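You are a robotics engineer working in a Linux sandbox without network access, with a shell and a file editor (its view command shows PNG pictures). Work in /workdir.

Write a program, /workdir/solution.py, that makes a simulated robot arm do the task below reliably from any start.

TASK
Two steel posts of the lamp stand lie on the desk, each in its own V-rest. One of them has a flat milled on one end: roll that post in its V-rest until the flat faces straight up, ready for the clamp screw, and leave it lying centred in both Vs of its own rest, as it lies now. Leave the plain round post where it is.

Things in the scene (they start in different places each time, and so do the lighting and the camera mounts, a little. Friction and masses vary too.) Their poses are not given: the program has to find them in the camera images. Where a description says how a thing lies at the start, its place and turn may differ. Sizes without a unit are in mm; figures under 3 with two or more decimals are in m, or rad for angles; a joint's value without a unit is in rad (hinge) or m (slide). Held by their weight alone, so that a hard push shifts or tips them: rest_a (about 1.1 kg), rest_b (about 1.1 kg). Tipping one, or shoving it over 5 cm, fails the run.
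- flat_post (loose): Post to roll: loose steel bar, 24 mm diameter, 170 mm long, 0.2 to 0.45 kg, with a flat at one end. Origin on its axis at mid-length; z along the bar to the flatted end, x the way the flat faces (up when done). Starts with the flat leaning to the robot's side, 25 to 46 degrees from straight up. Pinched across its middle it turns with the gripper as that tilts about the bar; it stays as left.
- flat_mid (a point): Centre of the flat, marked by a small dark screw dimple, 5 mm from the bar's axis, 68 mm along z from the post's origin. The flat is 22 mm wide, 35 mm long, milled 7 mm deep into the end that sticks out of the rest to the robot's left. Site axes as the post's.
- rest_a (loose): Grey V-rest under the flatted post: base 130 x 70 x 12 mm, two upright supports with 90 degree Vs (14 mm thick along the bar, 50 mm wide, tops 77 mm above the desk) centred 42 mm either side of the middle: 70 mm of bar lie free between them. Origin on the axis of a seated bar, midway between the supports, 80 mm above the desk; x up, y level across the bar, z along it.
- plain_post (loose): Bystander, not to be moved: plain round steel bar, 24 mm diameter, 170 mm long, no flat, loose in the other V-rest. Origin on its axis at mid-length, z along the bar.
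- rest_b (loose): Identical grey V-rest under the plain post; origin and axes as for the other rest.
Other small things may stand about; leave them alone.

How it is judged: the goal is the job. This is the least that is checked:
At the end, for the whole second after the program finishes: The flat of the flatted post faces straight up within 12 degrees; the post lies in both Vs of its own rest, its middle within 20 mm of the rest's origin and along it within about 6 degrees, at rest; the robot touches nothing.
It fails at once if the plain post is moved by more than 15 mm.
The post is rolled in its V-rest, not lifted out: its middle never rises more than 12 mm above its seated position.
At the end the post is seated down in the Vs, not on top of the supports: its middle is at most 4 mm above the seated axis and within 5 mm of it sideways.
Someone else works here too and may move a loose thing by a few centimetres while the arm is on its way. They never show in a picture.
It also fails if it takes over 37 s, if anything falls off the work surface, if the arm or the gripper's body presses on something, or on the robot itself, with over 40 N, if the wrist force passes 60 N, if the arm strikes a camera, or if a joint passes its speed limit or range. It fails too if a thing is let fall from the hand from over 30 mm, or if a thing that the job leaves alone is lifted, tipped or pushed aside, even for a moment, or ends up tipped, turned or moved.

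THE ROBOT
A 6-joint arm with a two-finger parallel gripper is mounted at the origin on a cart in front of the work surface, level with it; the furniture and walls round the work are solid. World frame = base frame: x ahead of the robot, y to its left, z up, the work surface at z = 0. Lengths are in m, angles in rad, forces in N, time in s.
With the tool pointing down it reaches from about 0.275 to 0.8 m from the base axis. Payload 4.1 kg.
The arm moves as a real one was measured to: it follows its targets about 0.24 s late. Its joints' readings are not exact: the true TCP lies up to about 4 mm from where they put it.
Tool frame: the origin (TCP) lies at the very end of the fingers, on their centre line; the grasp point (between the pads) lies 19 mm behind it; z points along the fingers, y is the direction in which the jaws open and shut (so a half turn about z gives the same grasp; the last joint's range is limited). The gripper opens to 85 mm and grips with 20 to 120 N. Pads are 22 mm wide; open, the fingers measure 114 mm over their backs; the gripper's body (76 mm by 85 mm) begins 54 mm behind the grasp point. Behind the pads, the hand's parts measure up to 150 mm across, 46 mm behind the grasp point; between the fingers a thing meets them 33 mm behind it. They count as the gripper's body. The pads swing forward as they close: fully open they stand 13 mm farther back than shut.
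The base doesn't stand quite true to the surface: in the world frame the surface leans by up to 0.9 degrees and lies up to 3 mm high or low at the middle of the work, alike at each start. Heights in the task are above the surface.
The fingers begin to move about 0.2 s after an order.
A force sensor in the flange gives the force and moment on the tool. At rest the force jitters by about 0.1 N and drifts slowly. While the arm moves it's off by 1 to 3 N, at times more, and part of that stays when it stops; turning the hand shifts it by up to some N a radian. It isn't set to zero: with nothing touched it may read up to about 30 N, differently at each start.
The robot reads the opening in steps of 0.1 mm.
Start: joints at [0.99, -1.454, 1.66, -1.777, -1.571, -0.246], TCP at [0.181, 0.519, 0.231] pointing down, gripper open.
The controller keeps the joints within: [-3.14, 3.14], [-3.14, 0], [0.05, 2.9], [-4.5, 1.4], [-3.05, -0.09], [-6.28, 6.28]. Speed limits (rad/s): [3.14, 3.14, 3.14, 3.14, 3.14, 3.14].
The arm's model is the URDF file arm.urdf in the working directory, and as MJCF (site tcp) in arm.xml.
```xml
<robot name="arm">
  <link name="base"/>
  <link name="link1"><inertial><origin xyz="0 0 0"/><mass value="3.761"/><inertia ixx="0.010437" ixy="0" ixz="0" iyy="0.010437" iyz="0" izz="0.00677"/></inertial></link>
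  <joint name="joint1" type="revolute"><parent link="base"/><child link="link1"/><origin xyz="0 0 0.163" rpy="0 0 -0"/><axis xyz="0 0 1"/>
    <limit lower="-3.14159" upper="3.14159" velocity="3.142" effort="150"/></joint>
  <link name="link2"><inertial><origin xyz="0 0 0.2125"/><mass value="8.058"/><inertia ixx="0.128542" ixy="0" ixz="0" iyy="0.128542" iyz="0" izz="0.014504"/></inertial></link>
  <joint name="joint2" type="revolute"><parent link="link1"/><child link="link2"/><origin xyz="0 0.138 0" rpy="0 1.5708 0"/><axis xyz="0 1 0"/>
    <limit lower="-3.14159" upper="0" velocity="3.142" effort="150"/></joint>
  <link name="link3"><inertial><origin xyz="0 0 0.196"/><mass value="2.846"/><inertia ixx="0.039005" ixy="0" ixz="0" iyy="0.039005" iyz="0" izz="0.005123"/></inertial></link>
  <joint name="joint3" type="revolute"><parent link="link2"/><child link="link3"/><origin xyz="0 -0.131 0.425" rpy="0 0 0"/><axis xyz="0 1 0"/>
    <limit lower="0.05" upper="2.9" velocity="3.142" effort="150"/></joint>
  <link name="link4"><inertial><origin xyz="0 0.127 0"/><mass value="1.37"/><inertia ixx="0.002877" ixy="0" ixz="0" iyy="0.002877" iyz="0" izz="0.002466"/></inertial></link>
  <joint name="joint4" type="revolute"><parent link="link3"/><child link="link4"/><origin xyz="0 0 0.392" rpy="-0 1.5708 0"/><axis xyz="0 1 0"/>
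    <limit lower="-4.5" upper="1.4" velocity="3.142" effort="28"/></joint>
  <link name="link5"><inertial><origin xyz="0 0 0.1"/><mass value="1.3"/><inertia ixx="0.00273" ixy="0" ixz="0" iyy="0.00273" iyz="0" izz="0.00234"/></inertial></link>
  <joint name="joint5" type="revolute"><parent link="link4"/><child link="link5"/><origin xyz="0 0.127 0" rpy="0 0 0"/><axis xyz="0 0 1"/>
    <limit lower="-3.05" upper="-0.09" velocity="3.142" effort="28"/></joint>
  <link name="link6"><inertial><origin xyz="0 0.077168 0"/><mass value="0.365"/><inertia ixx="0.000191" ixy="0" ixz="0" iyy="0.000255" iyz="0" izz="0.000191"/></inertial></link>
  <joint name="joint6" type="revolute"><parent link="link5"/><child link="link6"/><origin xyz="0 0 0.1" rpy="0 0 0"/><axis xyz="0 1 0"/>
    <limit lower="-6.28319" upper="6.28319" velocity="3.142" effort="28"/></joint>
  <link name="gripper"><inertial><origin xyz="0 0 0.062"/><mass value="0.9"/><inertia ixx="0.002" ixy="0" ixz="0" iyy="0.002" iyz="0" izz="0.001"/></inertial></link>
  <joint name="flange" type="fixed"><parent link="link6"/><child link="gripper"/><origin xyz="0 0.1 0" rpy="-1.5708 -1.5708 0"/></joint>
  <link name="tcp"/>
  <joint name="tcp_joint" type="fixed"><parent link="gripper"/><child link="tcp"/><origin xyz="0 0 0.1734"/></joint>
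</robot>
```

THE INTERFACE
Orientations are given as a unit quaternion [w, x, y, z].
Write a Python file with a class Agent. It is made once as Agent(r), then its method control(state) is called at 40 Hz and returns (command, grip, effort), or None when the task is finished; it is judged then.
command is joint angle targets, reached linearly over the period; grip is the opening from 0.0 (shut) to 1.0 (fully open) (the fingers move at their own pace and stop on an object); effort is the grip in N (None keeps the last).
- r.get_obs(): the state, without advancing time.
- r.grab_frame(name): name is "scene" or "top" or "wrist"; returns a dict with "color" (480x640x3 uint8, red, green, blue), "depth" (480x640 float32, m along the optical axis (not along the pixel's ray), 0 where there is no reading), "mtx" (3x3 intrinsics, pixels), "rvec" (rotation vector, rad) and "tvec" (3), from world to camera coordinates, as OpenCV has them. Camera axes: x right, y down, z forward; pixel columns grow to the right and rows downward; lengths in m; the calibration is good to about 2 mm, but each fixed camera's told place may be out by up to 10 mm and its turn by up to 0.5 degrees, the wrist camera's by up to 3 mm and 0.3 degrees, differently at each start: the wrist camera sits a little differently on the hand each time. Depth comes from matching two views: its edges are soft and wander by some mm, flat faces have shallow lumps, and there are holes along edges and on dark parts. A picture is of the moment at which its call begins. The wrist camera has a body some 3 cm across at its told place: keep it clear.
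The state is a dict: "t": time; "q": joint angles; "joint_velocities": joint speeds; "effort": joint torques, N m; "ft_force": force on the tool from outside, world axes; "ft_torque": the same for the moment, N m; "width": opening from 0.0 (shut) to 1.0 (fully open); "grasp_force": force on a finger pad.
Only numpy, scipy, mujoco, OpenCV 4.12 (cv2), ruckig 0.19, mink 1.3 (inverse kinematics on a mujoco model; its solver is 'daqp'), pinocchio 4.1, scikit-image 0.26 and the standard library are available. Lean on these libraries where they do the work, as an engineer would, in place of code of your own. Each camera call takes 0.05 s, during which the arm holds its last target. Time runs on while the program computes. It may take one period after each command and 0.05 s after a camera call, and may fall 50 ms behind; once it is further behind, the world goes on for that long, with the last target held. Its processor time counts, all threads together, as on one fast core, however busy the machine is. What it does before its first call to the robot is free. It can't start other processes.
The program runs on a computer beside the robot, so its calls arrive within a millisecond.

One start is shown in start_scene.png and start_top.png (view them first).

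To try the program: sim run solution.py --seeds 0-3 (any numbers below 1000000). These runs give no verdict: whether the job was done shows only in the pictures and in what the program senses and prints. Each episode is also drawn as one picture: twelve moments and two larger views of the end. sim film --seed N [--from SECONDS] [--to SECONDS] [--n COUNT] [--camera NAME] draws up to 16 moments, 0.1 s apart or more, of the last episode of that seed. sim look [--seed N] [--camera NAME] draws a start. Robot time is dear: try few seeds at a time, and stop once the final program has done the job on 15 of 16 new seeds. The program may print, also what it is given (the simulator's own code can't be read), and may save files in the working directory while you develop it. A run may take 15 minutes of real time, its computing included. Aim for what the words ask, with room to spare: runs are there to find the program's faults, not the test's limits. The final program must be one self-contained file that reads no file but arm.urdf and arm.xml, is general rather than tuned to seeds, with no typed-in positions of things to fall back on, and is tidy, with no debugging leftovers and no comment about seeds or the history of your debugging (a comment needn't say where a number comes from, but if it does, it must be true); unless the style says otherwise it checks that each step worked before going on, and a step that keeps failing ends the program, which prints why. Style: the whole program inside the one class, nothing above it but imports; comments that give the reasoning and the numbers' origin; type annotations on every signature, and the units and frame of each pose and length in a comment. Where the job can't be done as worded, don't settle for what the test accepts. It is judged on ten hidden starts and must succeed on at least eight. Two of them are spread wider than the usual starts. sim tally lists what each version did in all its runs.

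View /workdir/start_scene.png

View /workdir/start_top.png

```bash
cd /workdir; ls -la; cat arm.xml; sim --help; sim run --help; nproc
```

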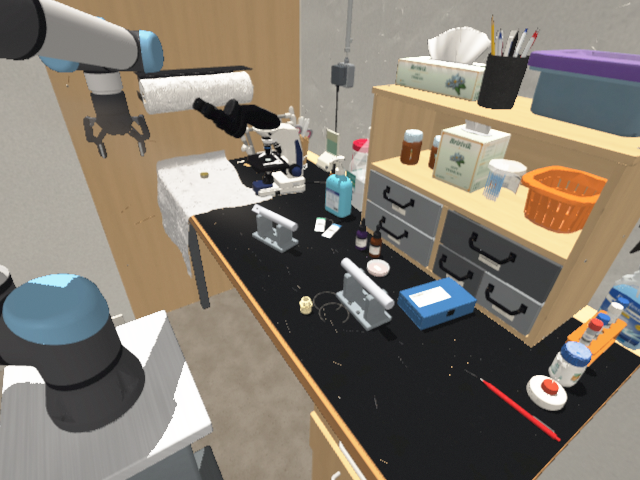

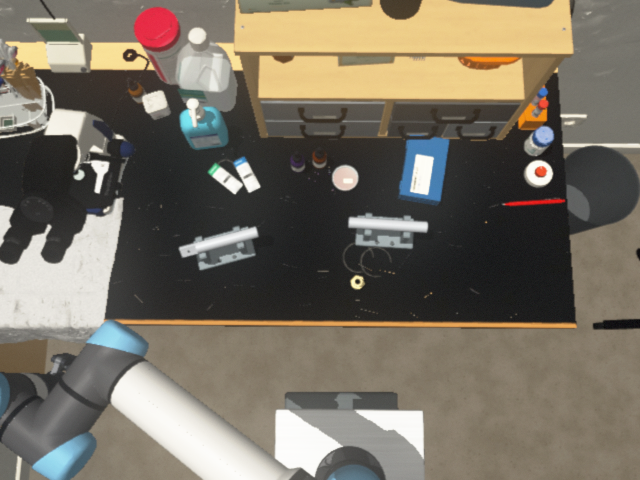

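```text
total 848
drwxr-xr-x  3 agent agent   4096 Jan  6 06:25 .
drwxr-xr-x 23 root  root    4096 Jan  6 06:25 ..
-rw-r--r--  1 agent agent   2853 Jan  1  1970 arm.urdf
-rw-r--r--  1 agent agent   1908 Jan  1  1970 arm.xml
drwxr-xr-x  2 agent agent   4096 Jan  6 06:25 pics
-rw-r--r--  1 agent agent 414840 Jan  1  1970 start_scene.png
-rw-r--r--  1 agent agent 426961 Jan  1  1970 start_top.png
<mujoco model="arm">
  <compiler angle="radian" eulerseq="XYZ"/>
  <worldbody>
    <body name="link1" pos="0 0 0.163" euler="0 0 -0">
      <joint name="joint1" axis="0 0 1" range="-3.14159 3.14159" armature="2.92"/>
      <inertial pos="0 0 0" mass="3.761" fullinertia="0.010437 0.010437 0.00677 0 0 0"/>
      <body name="link2" pos="0 0.138 0" euler="0 1.5708 0">
        <joint name="joint2" axis="0 1 0" range="-3.14159 0" armature="2.92"/>
        <inertial pos="0 0 0.2125" mass="8.058" fullinertia="0.128542 0.128542 0.014504 0 0 0"/>
        <body name="link3" pos="0 -0.131 0.425" euler="0 0 0">
          <joint name="joint3" axis="0 1 0" range="0.05 2.9" armature="2.59"/>
          <inertial pos="0 0 0.196" mass="2.846" fullinertia="0.039005 0.039005 0.005123 0 0 0"/>
          <body name="link4" pos="0 0 0.392" euler="-0 1.5708 0">
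            <joint name="joint4" axis="0 1 0" range="-4.5 1.4" armature="0.302"/>
            <inertial pos="0 0.127 0" mass="1.37" fullinertia="0.002877 0.002877 0.002466 0 0 0"/>
            <body name="link5" pos="0 0.127 0" euler="0 0 0">
              <joint name="joint5" axis="0 0 1" range="-3.05 -0.09" armature="0.297"/>
              <inertial pos="0 0 0.1" mass="1.3" fullinertia="0.00273 0.00273 0.00234 0 0 0"/>
              <body name="link6" pos="0 0 0.1" euler="0 0 0">
                <joint name="joint6" axis="0 1 0" range="-6.28319 6.28319" armature="0.292"/>
                <inertial pos="0 0.077168 0" mass="0.365" fullinertia="0.000191 0.000255 0.000191 0 0 0"/>
                <body name="gripper" pos="0 0.1 0" euler="-1.5708 -1.5708 0">
                  <inertial pos="0 0 0.062" mass="0.9" diaginertia="0.002 0.002 0.001"/>
                  <site name="tcp" pos="0 0 0.1734"/>
                </body>
              </body>
            </body>
          </body>
        </body>
      </body>
    </body>
  </worldbody>
</mujoco>usage: sim [-h] {run,look,film,tally} ...

positional arguments:
  {run,look,film,tally}

options:
  -h, --help            show this help message and exit
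usage: sim run [-h] [--seeds SEEDS] [--film] program

positional arguments:
  program

options:
  -h, --help     show this help message and exit
  --seeds SEEDS
  --film
4
```

```bash
cd /workdir; mkdir -p dev data; cat > dev/grab.py <<'E'
import numpy as np, pickle, os, time
class Agent:
    def __init__(s,r):
        s.r=r
        d={n:r.grab_frame(n) for n in ("scene","top","wrist")}
        d['obs']=r.get_obs()
        n=len([f for f in os.listdir('/workdir/data') if f.startswith('g')])
        pickle.dump(d,open(f'/workdir/data/g{n}.pkl','wb'))
        print(d['obs'])
        for k in ("scene","top","wrist"): print(k,d[k]['mtx'],d[k]['rvec'],d[k]['tvec'])
    def control(s,st): return None
E
sim run dev/grab.py --seeds 0; ls data pics; sim look --help; sim film --help; for i in 1 2 3 4 5 6; do sim look --seed $i --camera top; done
```

```text
seed 0: ran (1.45 s)
  peaks (forces smoothed over 0.04 s; joint_speed as a share of its limit): {'wrist_N': 0.02, 'joint_speed': 0.0}
  printed:
    {'t': 0.15, 'q': array([ 0.989904, -1.4535  ,  1.659996, -1.777296, -1.5708  , -0.246096]), 'joint_velocities': array([-1.51794651e-04, -1.05178181e-04,  6.09710742e-04,  7.42577767e-05,
           -1.72446562e-04,  2.92599625e-04]), 'effort': array([ 3.26617816e-01, -2.85168020e+01, -2.25688189e+01, -2.48092131e+00,
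            1.04856256e-02, -2.52411211e-03]), 'ft_force': array([  4.97134755,   9.72422222, -16.16311217]), 'ft_torque': array([ 0.24301736, -0.30533428, -0.10355979]), 'grasp_force': 0.0, 'width': 1.0001170960187353}
    scene [[356.70028013   0.         314.77118019]
     [  0.         356.70028013 239.97767704]
     [  0.           0.           1.        ]] [ 2.07071536 -0.63386004  0.30676211] [-0.36820054  0.2747949   0.65487527]
    top [[638.04025857   0.         321.14939124]
     [  0.         638.04025857 239.27342303]
     [  0.           0.           1.        ]] [ 2.09000831 -2.10690217  0.2284275 ] [0.0844883  0.51802722 1.31831015]
    wrist [[346.00180604   0.         319.94789324]
     [  0.         346.00180604 230.86491036]
     [  0.           0.           1.        ]] [-2.80963178  0.47437648  0.0717177 ] [0.00499694 0.48809978 0.53907179]
1 run
data:
g0.pkl

pics:
usage: sim look [-h] [--seed SEED] [--camera CAMERA]

options:
  -h, --help       show this help message and exit
  --seed SEED
  --camera CAMERA
usage: sim film [-h] [--seed SEED] [--from START] [--to STOP] [--n N]
                [--camera CAMERA]

options:
  -h, --help       show this help message and exit
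  --seed SEED
  --from START
  --to STOP
  --n N
  --camera CAMERA
picture: /workdir/pics/look_1.png
picture: /workdir/pics/look_2.png
picture: /workdir/pics/look_3.png
picture: /workdir/pics/look_4.png
picture: /workdir/pics/look_5.png
picture: /workdir/pics/look_6.png
```

```bash
cd /workdir; cat > dev/m.py <<'E'
import cv2,numpy as np,pickle,mujoco
ims=[cv2.imread(f'pics/look_{i}.png') for i in range(1,7)]
print(ims[0].shape)
cv2.imwrite('pics/m.png',np.vstack([np.hstack(ims[:3]),np.hstack(ims[3:])]))
d=pickle.load(open('data/g0.pkl','rb'))
o=[]
for k in ('top','scene','wrist'):
    f=d[k];R=cv2.Rodrigues(f['rvec'])[0];K=f['mtx'];D=f['depth']
    v,u=np.mgrid[:480,:640]
    P=(np.dstack([(u-K[0,2])/K[0,0]*D,(v-K[1,2])/K[1,1]*D,D])-f['tvec'])@R
    print(k,-R.T@f['tvec'])
    z=cv2.applyColorMap(np.clip((P[...,2]+.02)/.14*255,0,255).astype(np.uint8),cv2.COLORMAP_JET);z[D==0]=0
    o.append(np.vstack([f['color'][...,::-1],z]))
cv2.imwrite('pics/d.png',np.hstack(o))
m=mujoco.MjModel.from_xml_path('arm.xml');dd=mujoco.MjData(m);dd.qpos[:]=d['obs']['q'];mujoco.mj_kinematics(m,dd)
Rt=dd.site_xmat[0].reshape(3,3);p=dd.site_xpos[0];print(Rt,p)
print(Rt.T@(-R.T@f['tvec']-p),Rt.T@R.T)
E
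python dev/m.py
```

View /workdir/pics/m.png

View /workdir/pics/d.png

```text
(480, 640, 3)
top [0.21100482 0.06996739 1.40143272]
scene [ 0.10341272 -0.54303425  0.57824311]
wrist [0.20047459 0.59089656 0.37351833]
[[ 3.28573343e-01  9.44478458e-01  4.52421929e-06]
 [ 9.44478458e-01 -3.28573343e-01 -6.29336387e-06]
 [-4.45740875e-06  6.34085927e-06 -1.00000000e+00]] [0.18069997 0.51945016 0.23130534]
[ 0.07397637 -0.00479777 -0.14221336] [[ 1.55270304e-04 -9.56635296e-01 -2.91288321e-01]
 [ 9.99999692e-01  3.72561096e-04 -6.90500868e-04]
 [ 7.69080198e-04 -2.91288124e-01  9.56635059e-01]]
```

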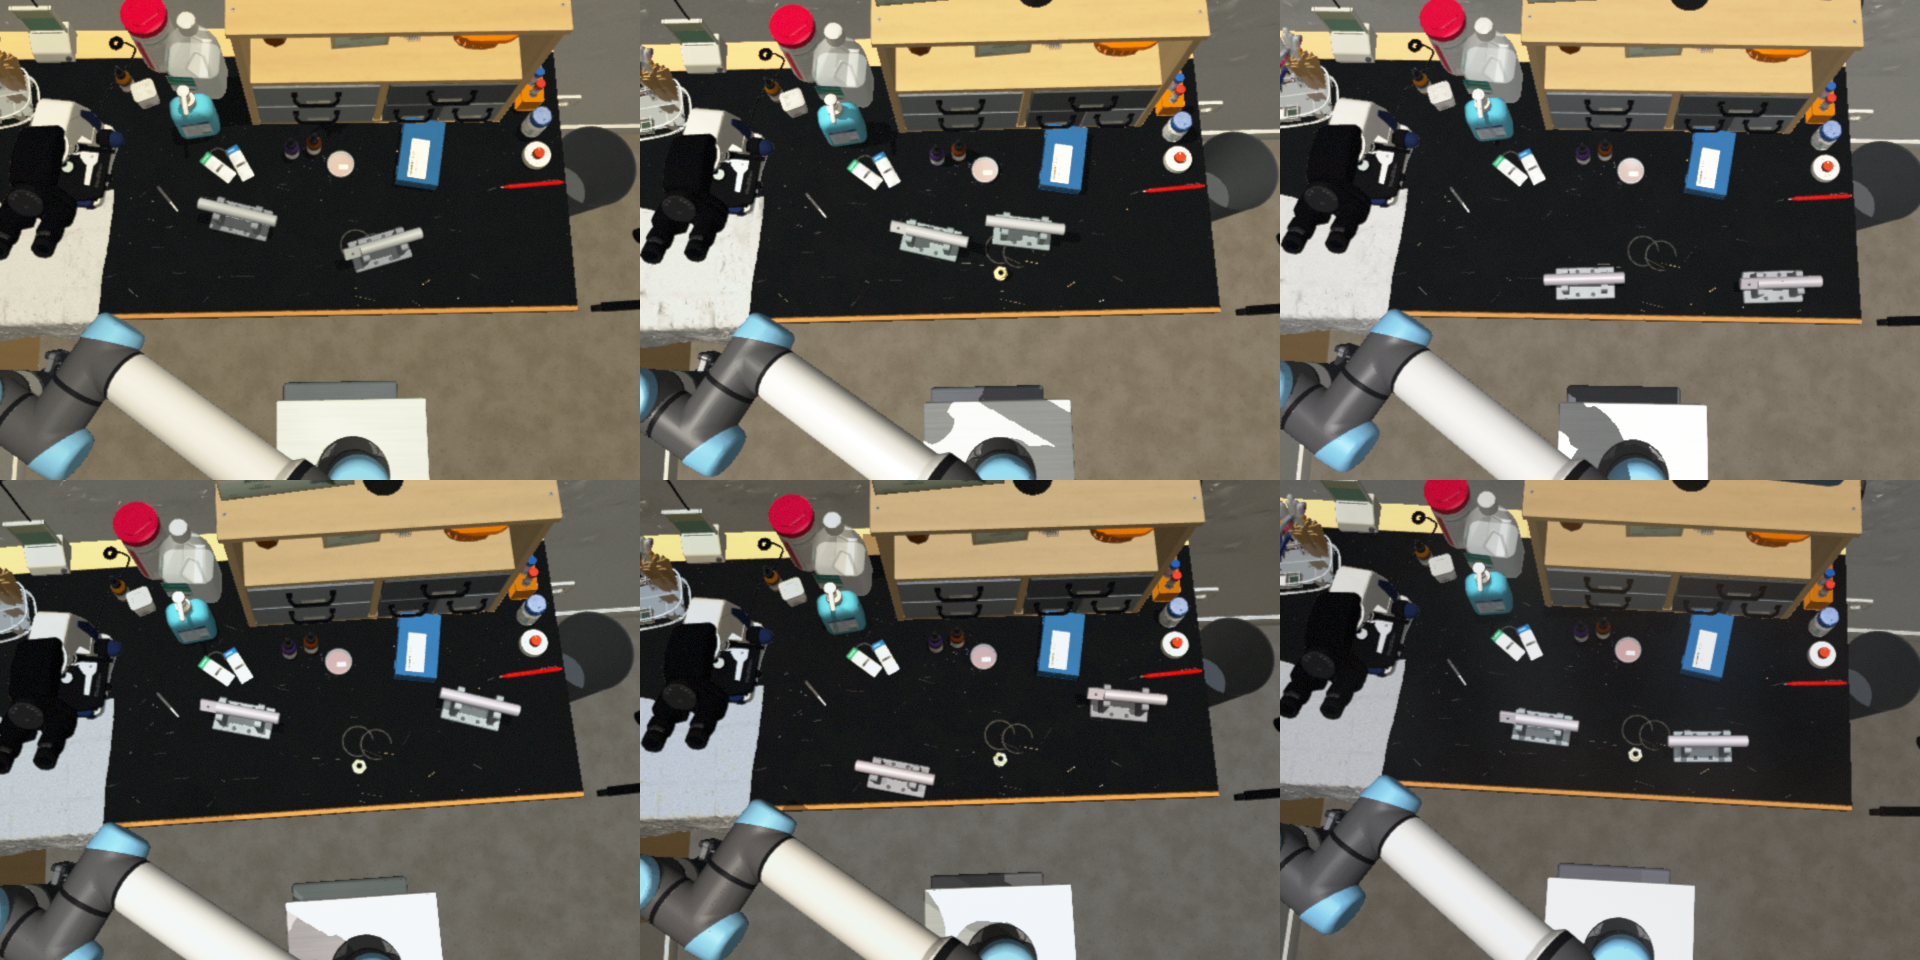

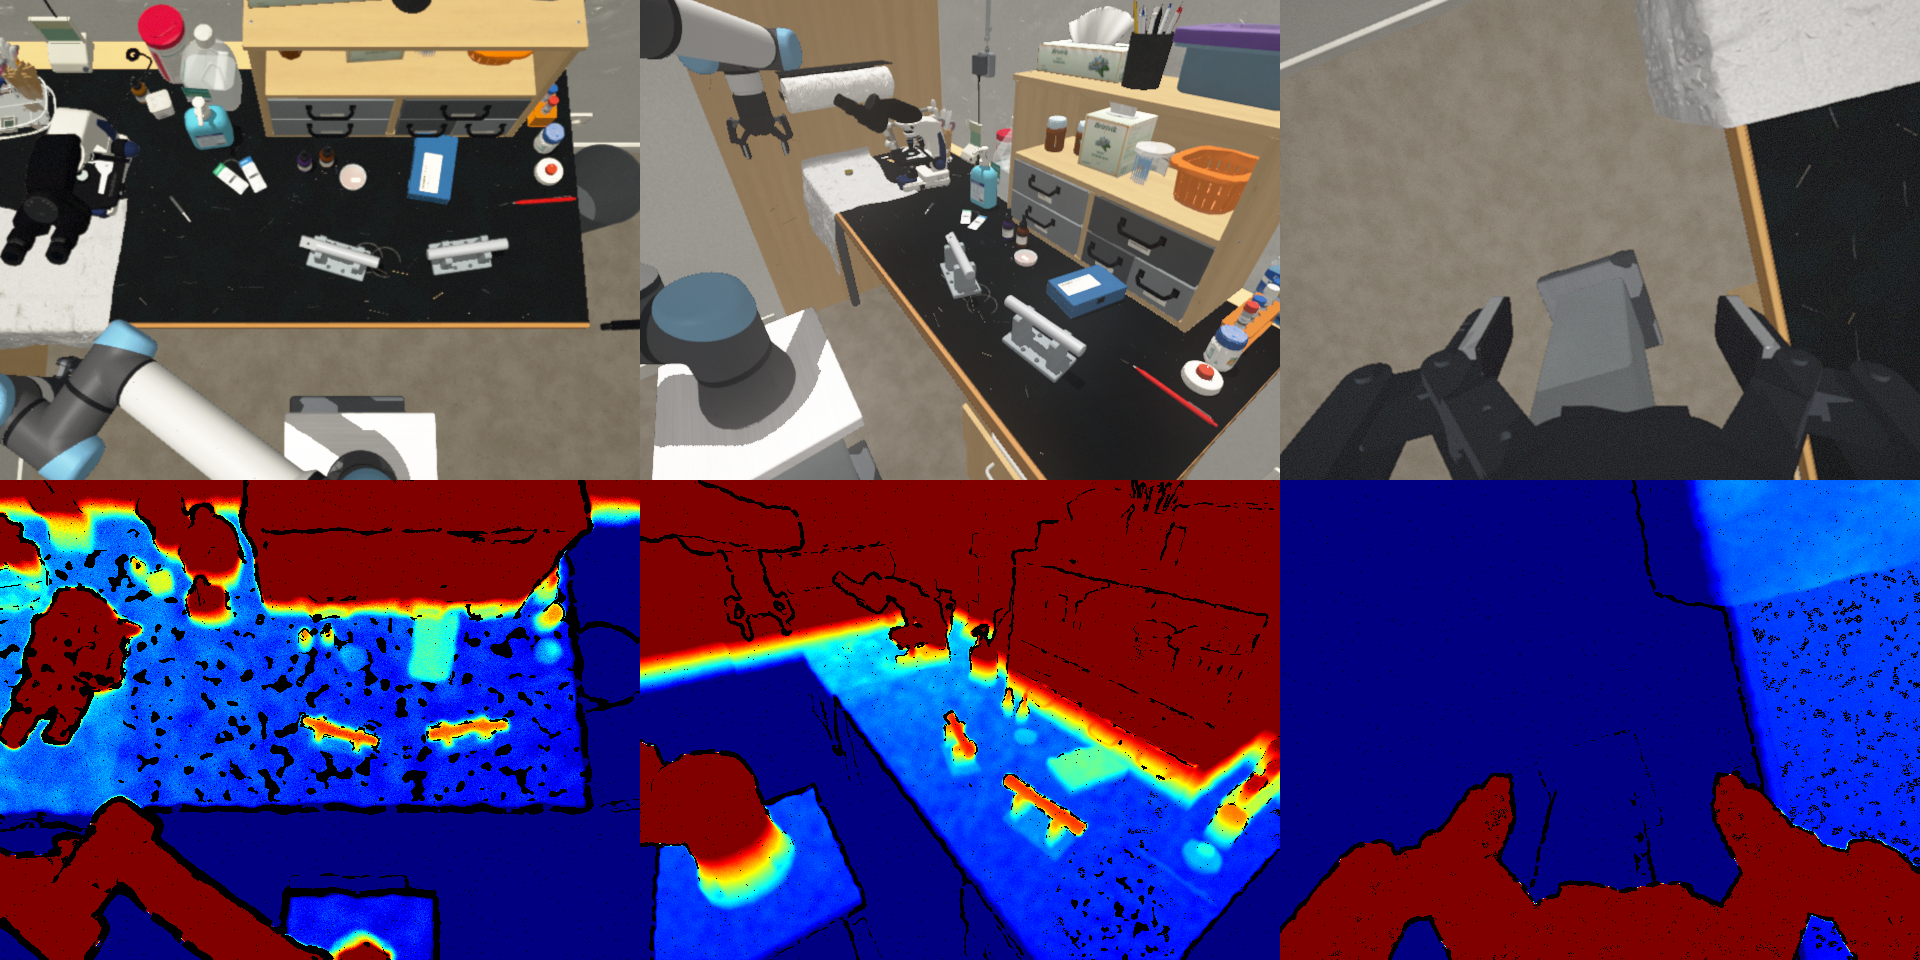

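```bash
cd /workdir; cat > dev/h.py <<'E'
import cv2,numpy as np,pickle
d=pickle.load(open('data/g0.pkl','rb'))
H=np.full((400,250),-1.)
for k in ('top','scene'):
    f=d[k];R=cv2.Rodrigues(f['rvec'])[0];K=f['mtx'];D=f['depth']
    v,u=np.mgrid[:480,:640]
    P=((np.dstack([(u-K[0,2])/K[0,0]*D,(v-K[1,2])/K[1,1]*D,D])-f['tvec'])@R)[D>0]
    i=((0.8-P[:,1])/.004).astype(int);j=((1.0-P[:,0])/.004).astype(int)
    m=(i>=0)&(i<400)&(j>=0)&(j<250)
    np.maximum.at(H,(i[m],j[m]),P[m,2])
im=cv2.applyColorMap(np.clip(H.T/.6*255,0,255).astype(np.uint8),cv2.COLORMAP_JET);im[H.T<-.1]=0
im=cv2.resize(im,None,fx=3,fy=3,interpolation=0)
for x in np.arange(0,1,.1):
    y=int((1-x)/.004*3);cv2.line(im,(0,y),(1200,y),(255,255,255));cv2.putText(im,f'{x:.1f}',(0,y),0,.5,(255,255,255))
for x in np.arange(-.7,.8,.1):
    y=int((.8-x)/.004*3);cv2.line(im,(y,0),(y,750),(255,255,255));cv2.putText(im,f'{x:.1f}',(y,740),0,.5,(255,255,255))
cv2.imwrite('pics/h.png',im)
E
python dev/h.py
cat > dev/collect.py <<'E'
import numpy as np, pickle, os, cv2, mujoco, mink
from scipy import ndimage as ndi
from scipy.spatial.transform import Rotation as Rot
class Agent:
    def __init__(s,r):
        s.r=r; s.m=mujoco.MjModel.from_xml_path('arm.xml'); s.c=mink.Configuration(s.m)
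        s.task=mink.FrameTask('tcp','site',1,1)
        s.g=s.run(); s.q=r.get_obs()['q'].copy(); s.grip=1.; s.log=[]
    def ik(s,p,R):
        s.c.update(s.q); s.task.set_target(mink.SE3.from_rotation_and_translation(mink.SO3.from_matrix(R),p))
        for i in range(40):
            v=mink.solve_ik(s.c,[s.task],1.,'daqp',1e-4); v=v/max(1,abs(v).max()/.3); s.c.integrate_inplace(v,1.)
        return s.c.q.copy()
    def go(s,p,R,T):
        a=s.q.copy(); b=s.ik(p,R); n=int(T*40)
        for i in range(n+24):
            u=min(1,(i+1)/n); s.q=a+(b-a)*u*u*(3-2*u); yield
    def snap(s,tag):
        s.log.append((tag,s.r.grab_frame('wrist'),s.r.get_obs()))
    def run(s):
        f=s.r.grab_frame('top'); s.log.append(('top',f,None));s.log.append(('scene',s.r.grab_frame('scene'),None))
        R=cv2.Rodrigues(f['rvec'])[0];K=f['mtx'];D=f['depth'];v,u=np.mgrid[:480,:640]
        P=(np.dstack([(u-K[0,2])/K[0,0]*D,(v-K[1,2])/K[1,1]*D,D])-f['tvec'])@R
        L,n=ndi.label((P[...,2]>.06)&(P[...,2]<.12)&(D>0)&(P[...,0]>.3)&(P[...,0]<.68)&(abs(P[...,1])<.45))
        bars=[]
        for i in range(1,n+1):
            Q=P[L==i]
            if len(Q)<300: continue
            c=Q.mean(0);w,V=np.linalg.eigh(np.cov(Q[:,:2].T));a=V[:,1]*np.sign(V[1,1]);print(len(Q),c,np.sqrt(w*12),a)
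            if .14<np.sqrt(w[1]*12)<.2: bars.append((c,np.r_[a,0]))
        for c,a in sorted(bars,key=lambda b:-b[0][1]):
            c[2]=.08;z=np.array([0,0,-1.]);R0=np.c_[a,np.cross(z,a),z]
            for k,(h,t) in enumerate([(.12,0),(.06,0),(.06,-.4),(.035,-.4),(.12,0)]):
                s.grip=1 if k<2 else .6
                R=Rot.from_rotvec(a*t).as_matrix()@R0
                yield from s.go(c-R[:,2]*h,R,2.5 if k==0 else .8); s.snap((c.copy(),a,h,t))
        n=len([f for f in os.listdir('/workdir/data') if f.startswith('c')])
        pickle.dump(s.log,open(f'/workdir/data/c{n}.pkl','wb'))
    def control(s,st):
        try: next(s.g)
        except StopIteration: return None
        return s.q,s.grip,40
E
sim run dev/collect.py --seeds 1; ls data pics
```

View /workdir/pics/h.png

```text
seed 1: ran (19.3 s)
  peaks (forces smoothed over 0.04 s; joint_speed as a share of its limit): {'wrist_N': 0.82, 'joint_speed': 0.41}
  printed:
    902 [0.53657404 0.24539542 0.07838742] [0.02911883 0.16549661] [0.25585931 0.96671403]
    682 [ 0.46129663 -0.05459205  0.07264718] [0.02409186 0.15155808] [-0.26336622  0.96469593]
seed 1 drawn, picture: /workdir/pics/film_2_1.png
1 run
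data:
c0.pkl
g0.pkl

pics:
d.png
film_2_1.png
h.png
look_1.png
look_2.png
look_3.png
look_4.png
look_5.png
look_6.png
m.png
```

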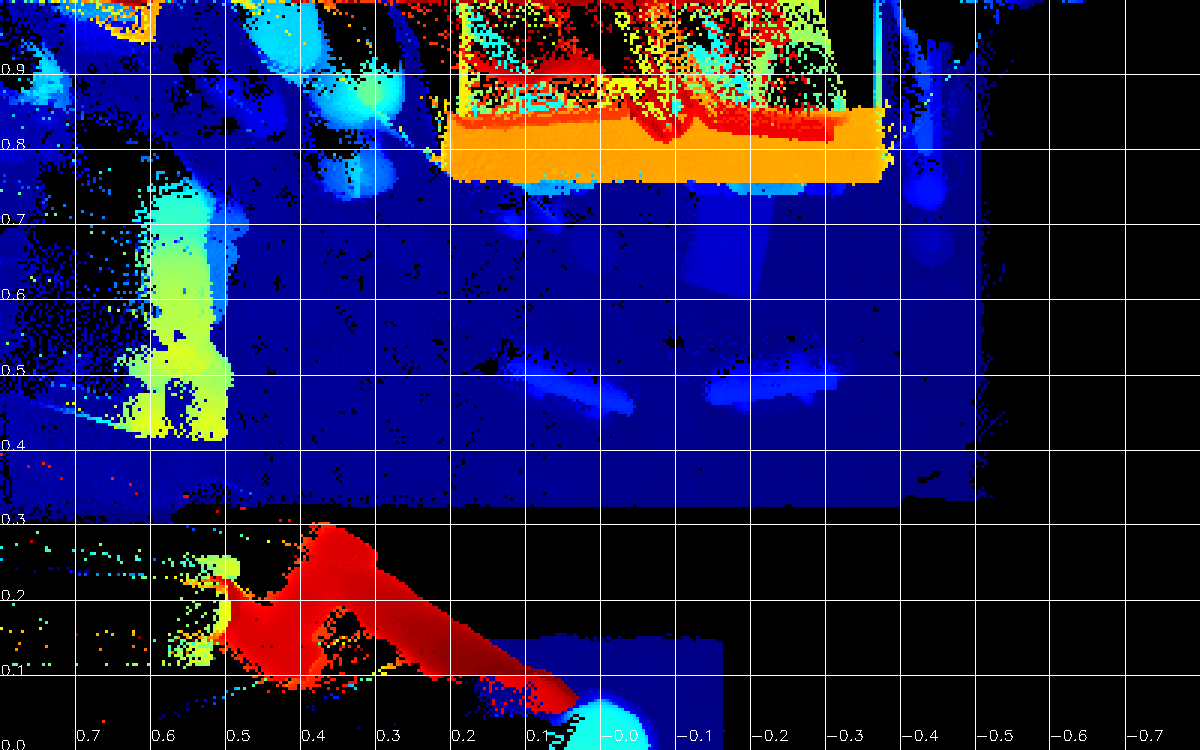

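```bash
cd /workdir; cat > dev/v.py <<'E'
import cv2,numpy as np,pickle,sys,mujoco
L=pickle.load(open(sys.argv[1],'rb'))[2:]
m=mujoco.MjModel.from_xml_path('arm.xml');dd=mujoco.MjData(m)
o=[]
for tag,f,ob in L:
    R=cv2.Rodrigues(f['rvec'])[0];K=f['mtx'];D=f['depth']
    v,u=np.mgrid[:480,:640]
    P=(np.dstack([(u-K[0,2])/K[0,0]*D,(v-K[1,2])/K[1,1]*D,D])-f['tvec'])@R
    z=cv2.applyColorMap(np.clip((P[...,2]-.06)/.04*255,0,255).astype(np.uint8),cv2.COLORMAP_JET);z[D==0]=0
    o.append(np.vstack([f['color'][...,::-1],z]))
    dd.qpos[:]=ob['q'];mujoco.mj_kinematics(m,dd);Rt=dd.site_xmat[0].reshape(3,3);p=dd.site_xpos[0]
    print(Rt.T@(-R.T@f['tvec']-p),ob['ft_force'],ob['width'],p)
cv2.imwrite('pics/d.png',np.hstack([o[i] for i in (0,5,6)]))
cv2.imwrite('pics/e.png',np.hstack([o[i] for i in (1,7,8)]))
E
python dev/v.py data/c0.pkl
```

View /workdir/pics/d.png

View /workdir/pics/e.png

View /workdir/pics/film_2_1.png

```text
[ 0.07400701 -0.0048286  -0.14221486] [ 1.89498741 -8.39900564 -4.2889445 ] 1.0001170960187353 [0.53653726 0.24545978 0.20000704]
[ 0.07397479 -0.00479561 -0.14225494] [ 1.3701556  -9.02921256 -4.15255475] 1.0001170960187353 [0.53657391 0.2454002  0.140068  ]
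[ 0.07398874 -0.00474685 -0.1422003 ] [ 0.18472348 -8.32144049 -2.9371284 ] 0.6000702576112412 [0.5140286  0.2513794  0.13523719]
[ 0.07397805 -0.00480358 -0.14222816] [ 0.04478803 -8.39542741 -2.59697   ] 0.6000702576112412 [0.5233888  0.24888349 0.11226744]
[ 0.07398993 -0.00482345 -0.1421365 ] [ 1.85376182 -8.78673914 -4.46099001] 0.6000702576112412 [0.536617   0.24540599 0.19984755]
[ 0.07399315 -0.00477968 -0.14221646] [ 3.34198265 -6.66850809 -4.47659739] 1.0001170960187353 [ 0.46132233 -0.05455539  0.20000362]
[ 0.07397377 -0.0047992  -0.14225011] [ 3.48932464 -6.68692516 -3.77391296] 1.0001170960187353 [ 0.46130064 -0.05459252  0.14007403]
[ 0.07396329 -0.00475312 -0.14220857] [ 1.74716258 -7.64050632 -2.83349962] 0.6000702576112412 [ 0.43878299 -0.06074849  0.13526327]
[ 0.07397521 -0.00479808 -0.14223228] [ 0.97866288 -7.17783542 -2.73706495] 0.6000702576112412 [ 0.44813322 -0.05818314  0.11226008]
[ 0.07395598 -0.00483411 -0.1421363 ] [ 3.15008202 -6.54111716 -4.07960315] 0.6000702576112412 [ 0.46131647 -0.05460806  0.19985493]
```

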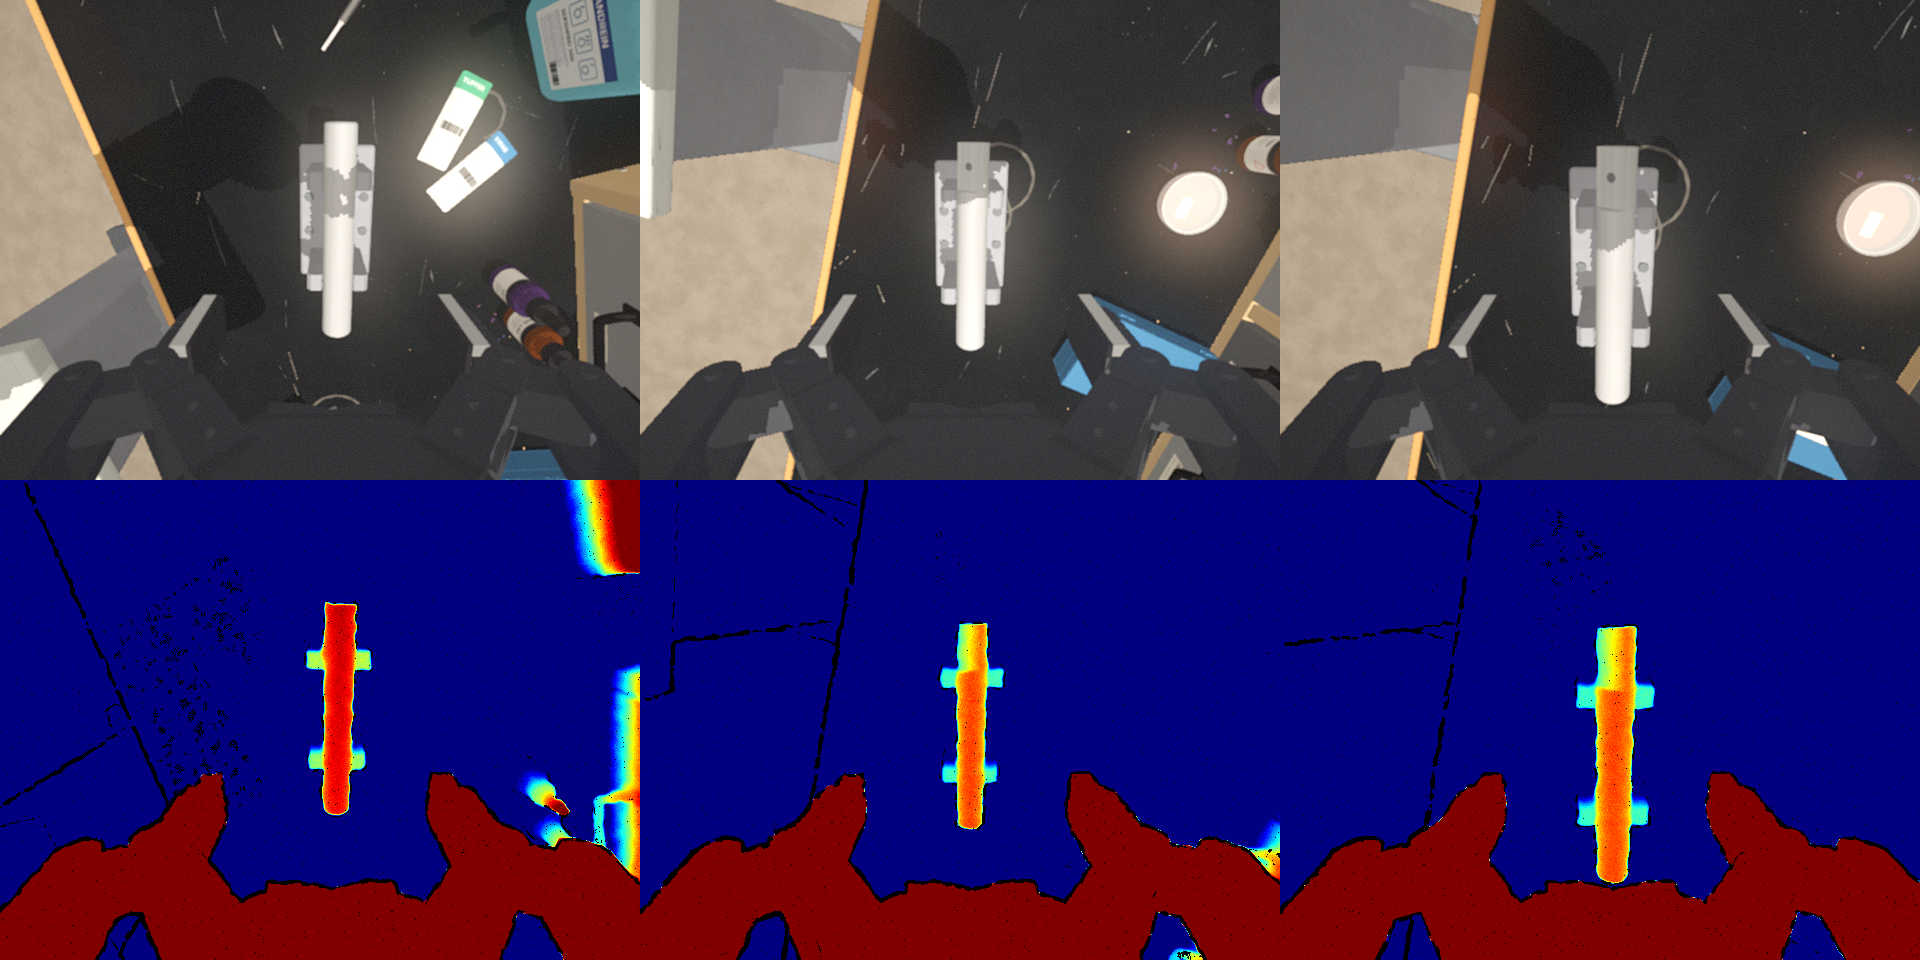

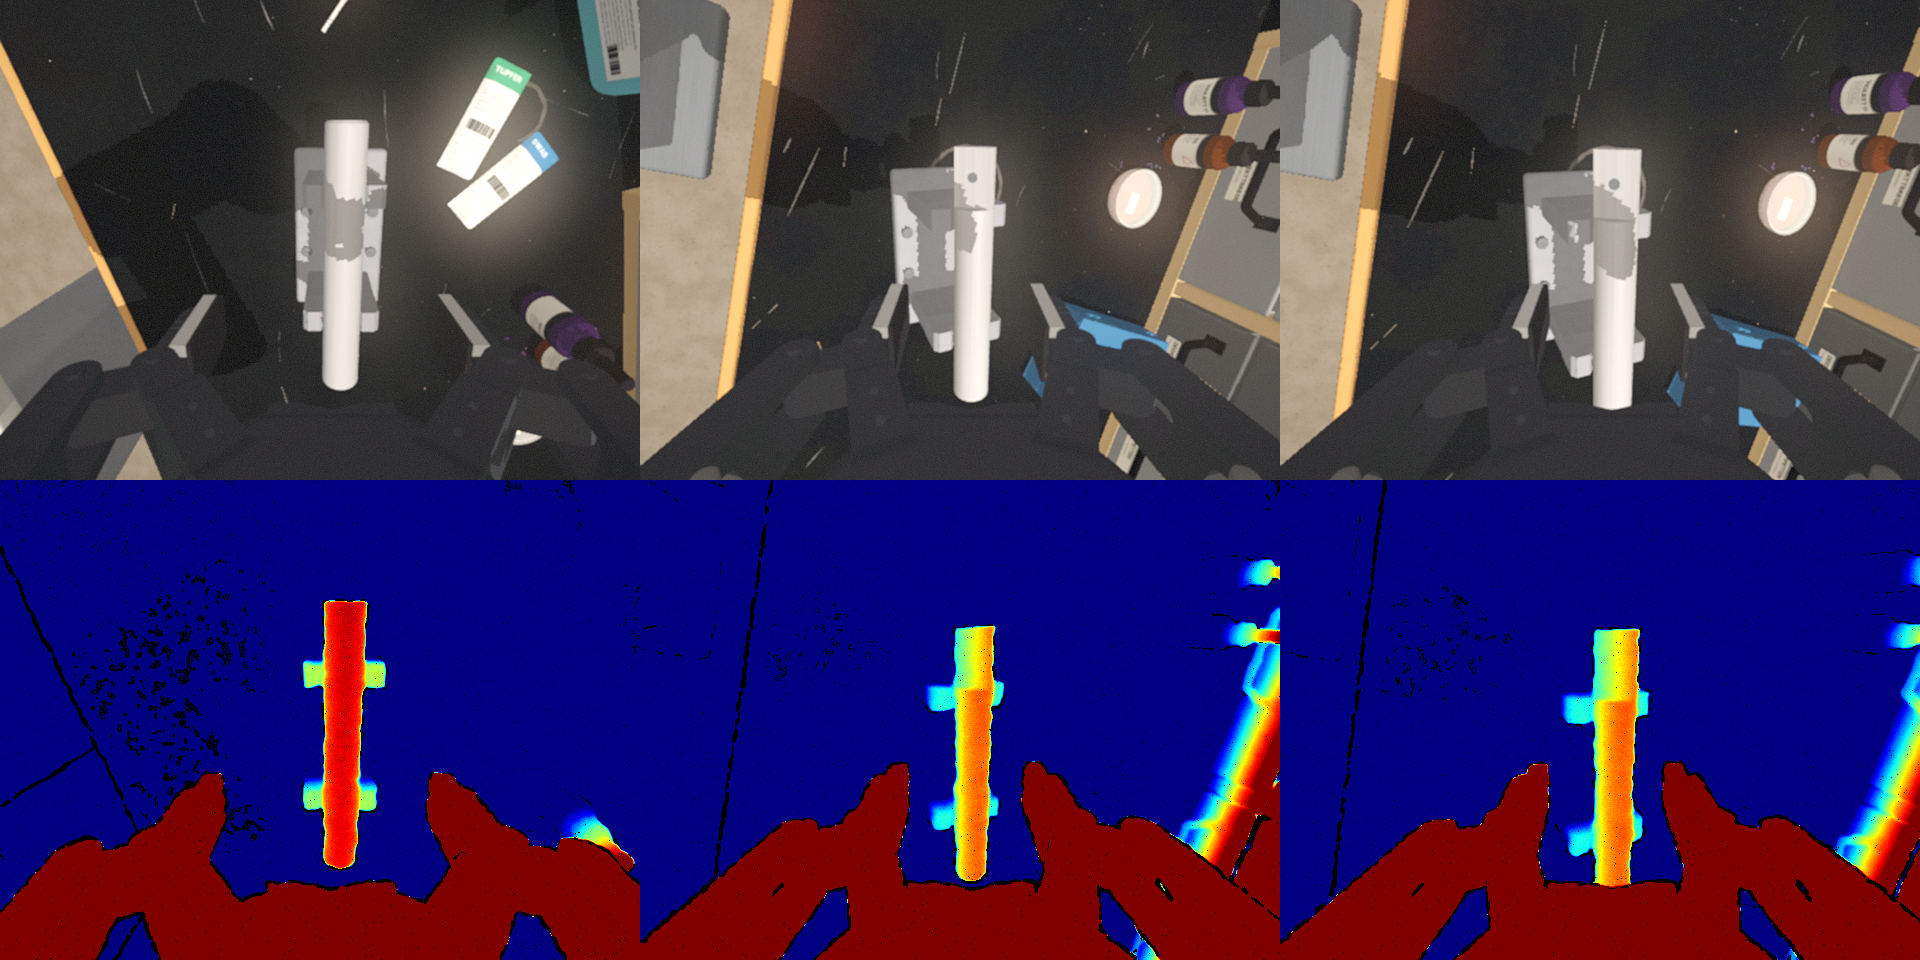

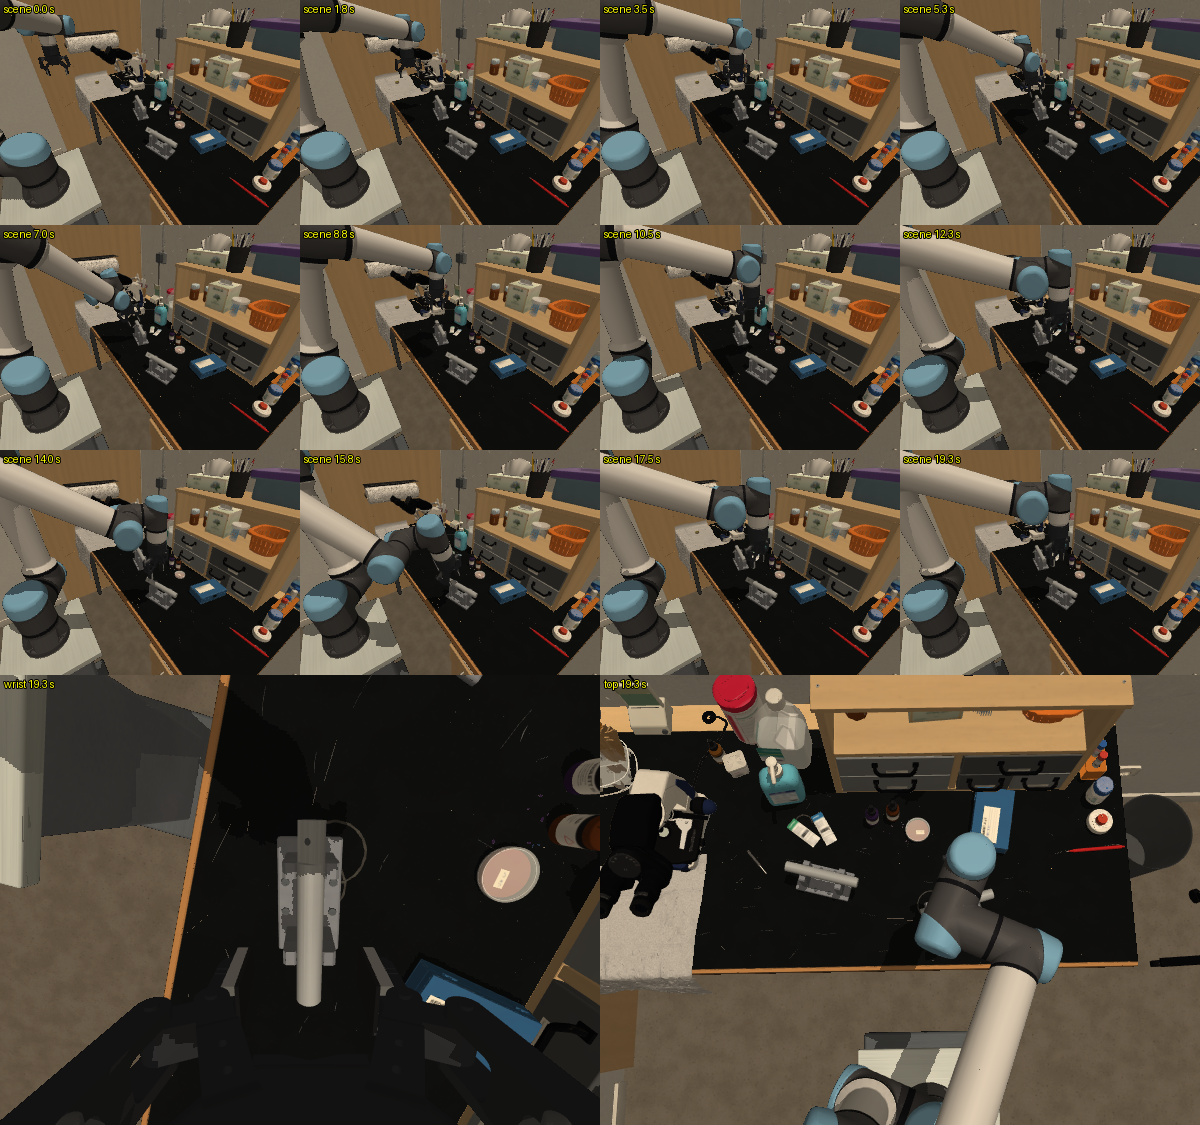

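```bash
cd /workdir; cat > dev/p.py <<'E'
import cv2,numpy as np,pickle,sys
from scipy.optimize import least_squares
L=pickle.load(open(sys.argv[1],'rb'))[2:]
o=[]
for tag,f,ob in L:
    c,a,h,t=tag
    R=cv2.Rodrigues(f['rvec'])[0];K=f['mtx'];D=f['depth']
    v,u=np.mgrid[:480,:640]
    P=((np.dstack([(u-K[0,2])/K[0,0]*D,(v-K[1,2])/K[1,1]*D,D])-f['tvec'])@R)[D>0]
    B=np.c_[np.cross(a,[0,0,1]),a,[0,0,1]];Q=(P-c)@B*1e3
    Q=Q[(abs(Q[:,0])<22)&(abs(Q[:,1])<110)&(abs(Q[:,2])<22)]
    top=Q[Q[:,2]>0];e=np.percentile(top[:,1],99.7)
    M=Q[(Q[:,1]<e-58)&(Q[:,1]>e-110)&(Q[:,2]>2)]
    r=least_squares(lambda p:np.hypot(M[:,0]-p[0]-p[2]*M[:,1],M[:,2]-p[1]-p[3]*M[:,1])-12,[0,0,0,0],loss='soft_l1',f_scale=.5);p=r.x
    Q[:,0]-=p[0]+p[2]*Q[:,1];Q[:,2]-=p[1]+p[3]*Q[:,1]
    F=Q[(Q[:,1]<e-4)&(Q[:,1]>e-31)];M=Q[(Q[:,1]<e-58)&(Q[:,1]>e-110)]
    th=-.5
    for i in range(4):
        s=F[:,0]*np.cos(th)-F[:,2]*np.sin(th);n=F[:,0]*np.sin(th)+F[:,2]*np.cos(th);m=(abs(s)<7)&(n>0)
        k=np.polyfit(s[m],n[m],1);th-=np.arctan(k[0])
    print(h,t,p.round(3),'end',e.round(1),'rms',r.fun.std().round(2),'th',np.degrees(th).round(1),k[1].round(2))
    im=np.full((400,380,3),255,np.uint8)
    for X,col in((M,(255,0,0)),(F,(0,0,255))):
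        for x in X: cv2.circle(im,(int(190+x[0]*10),int(200-x[2]*10)),0,col)
    cv2.circle(im,(190,200),120,(0,150,0));o.append(im)
cv2.imwrite('pics/d.png',np.vstack([np.hstack(o[:5]),np.hstack(o[5:])]))
E
python dev/p.py data/c0.pkl
```

View /workdir/pics/d.png

```text
0.12 0 [8.923 4.476 0.017 0.014] end 75.1 rms 0.71 th -3.0 11.36
0.06 0 [8.524 4.386 0.019 0.014] end 75.8 rms 0.62 th -7.3 11.35
0.06 -0.4 [8.184 3.972 0.015 0.021] end 75.8 rms 0.6 th -19.4 11.39
0.035 -0.4 [ 8.178e+00  3.915e+00 -1.000e-03  1.800e-02] end 76.0 rms 0.55 th -40.0 11.04
0.12 0 [8.881 4.471 0.015 0.013] end 75.7 rms 0.7 th -2.2 11.17
0.12 0 [ 3.47e+00  3.23e-01 -3.00e-03 -1.00e-03] end 61.0 rms 0.65 th -38.1 4.69
0.06 0 [3.892 0.312 0.005 0.   ] end 62.2 rms 0.59 th -39.5 4.91
0.06 -0.4 [ 3.254 -0.73   0.01   0.005] end 62.2 rms 0.58 th -38.8 5.14
0.035 -0.4 [ 3.265e+00 -7.670e-01  3.000e-03  4.000e-03] end 62.3 rms 0.57 th -39.3 4.95
0.12 0 [ 3.594e+00  4.390e-01 -2.000e-03  8.000e-03] end 61.4 rms 0.67 th -38.9 4.3
```

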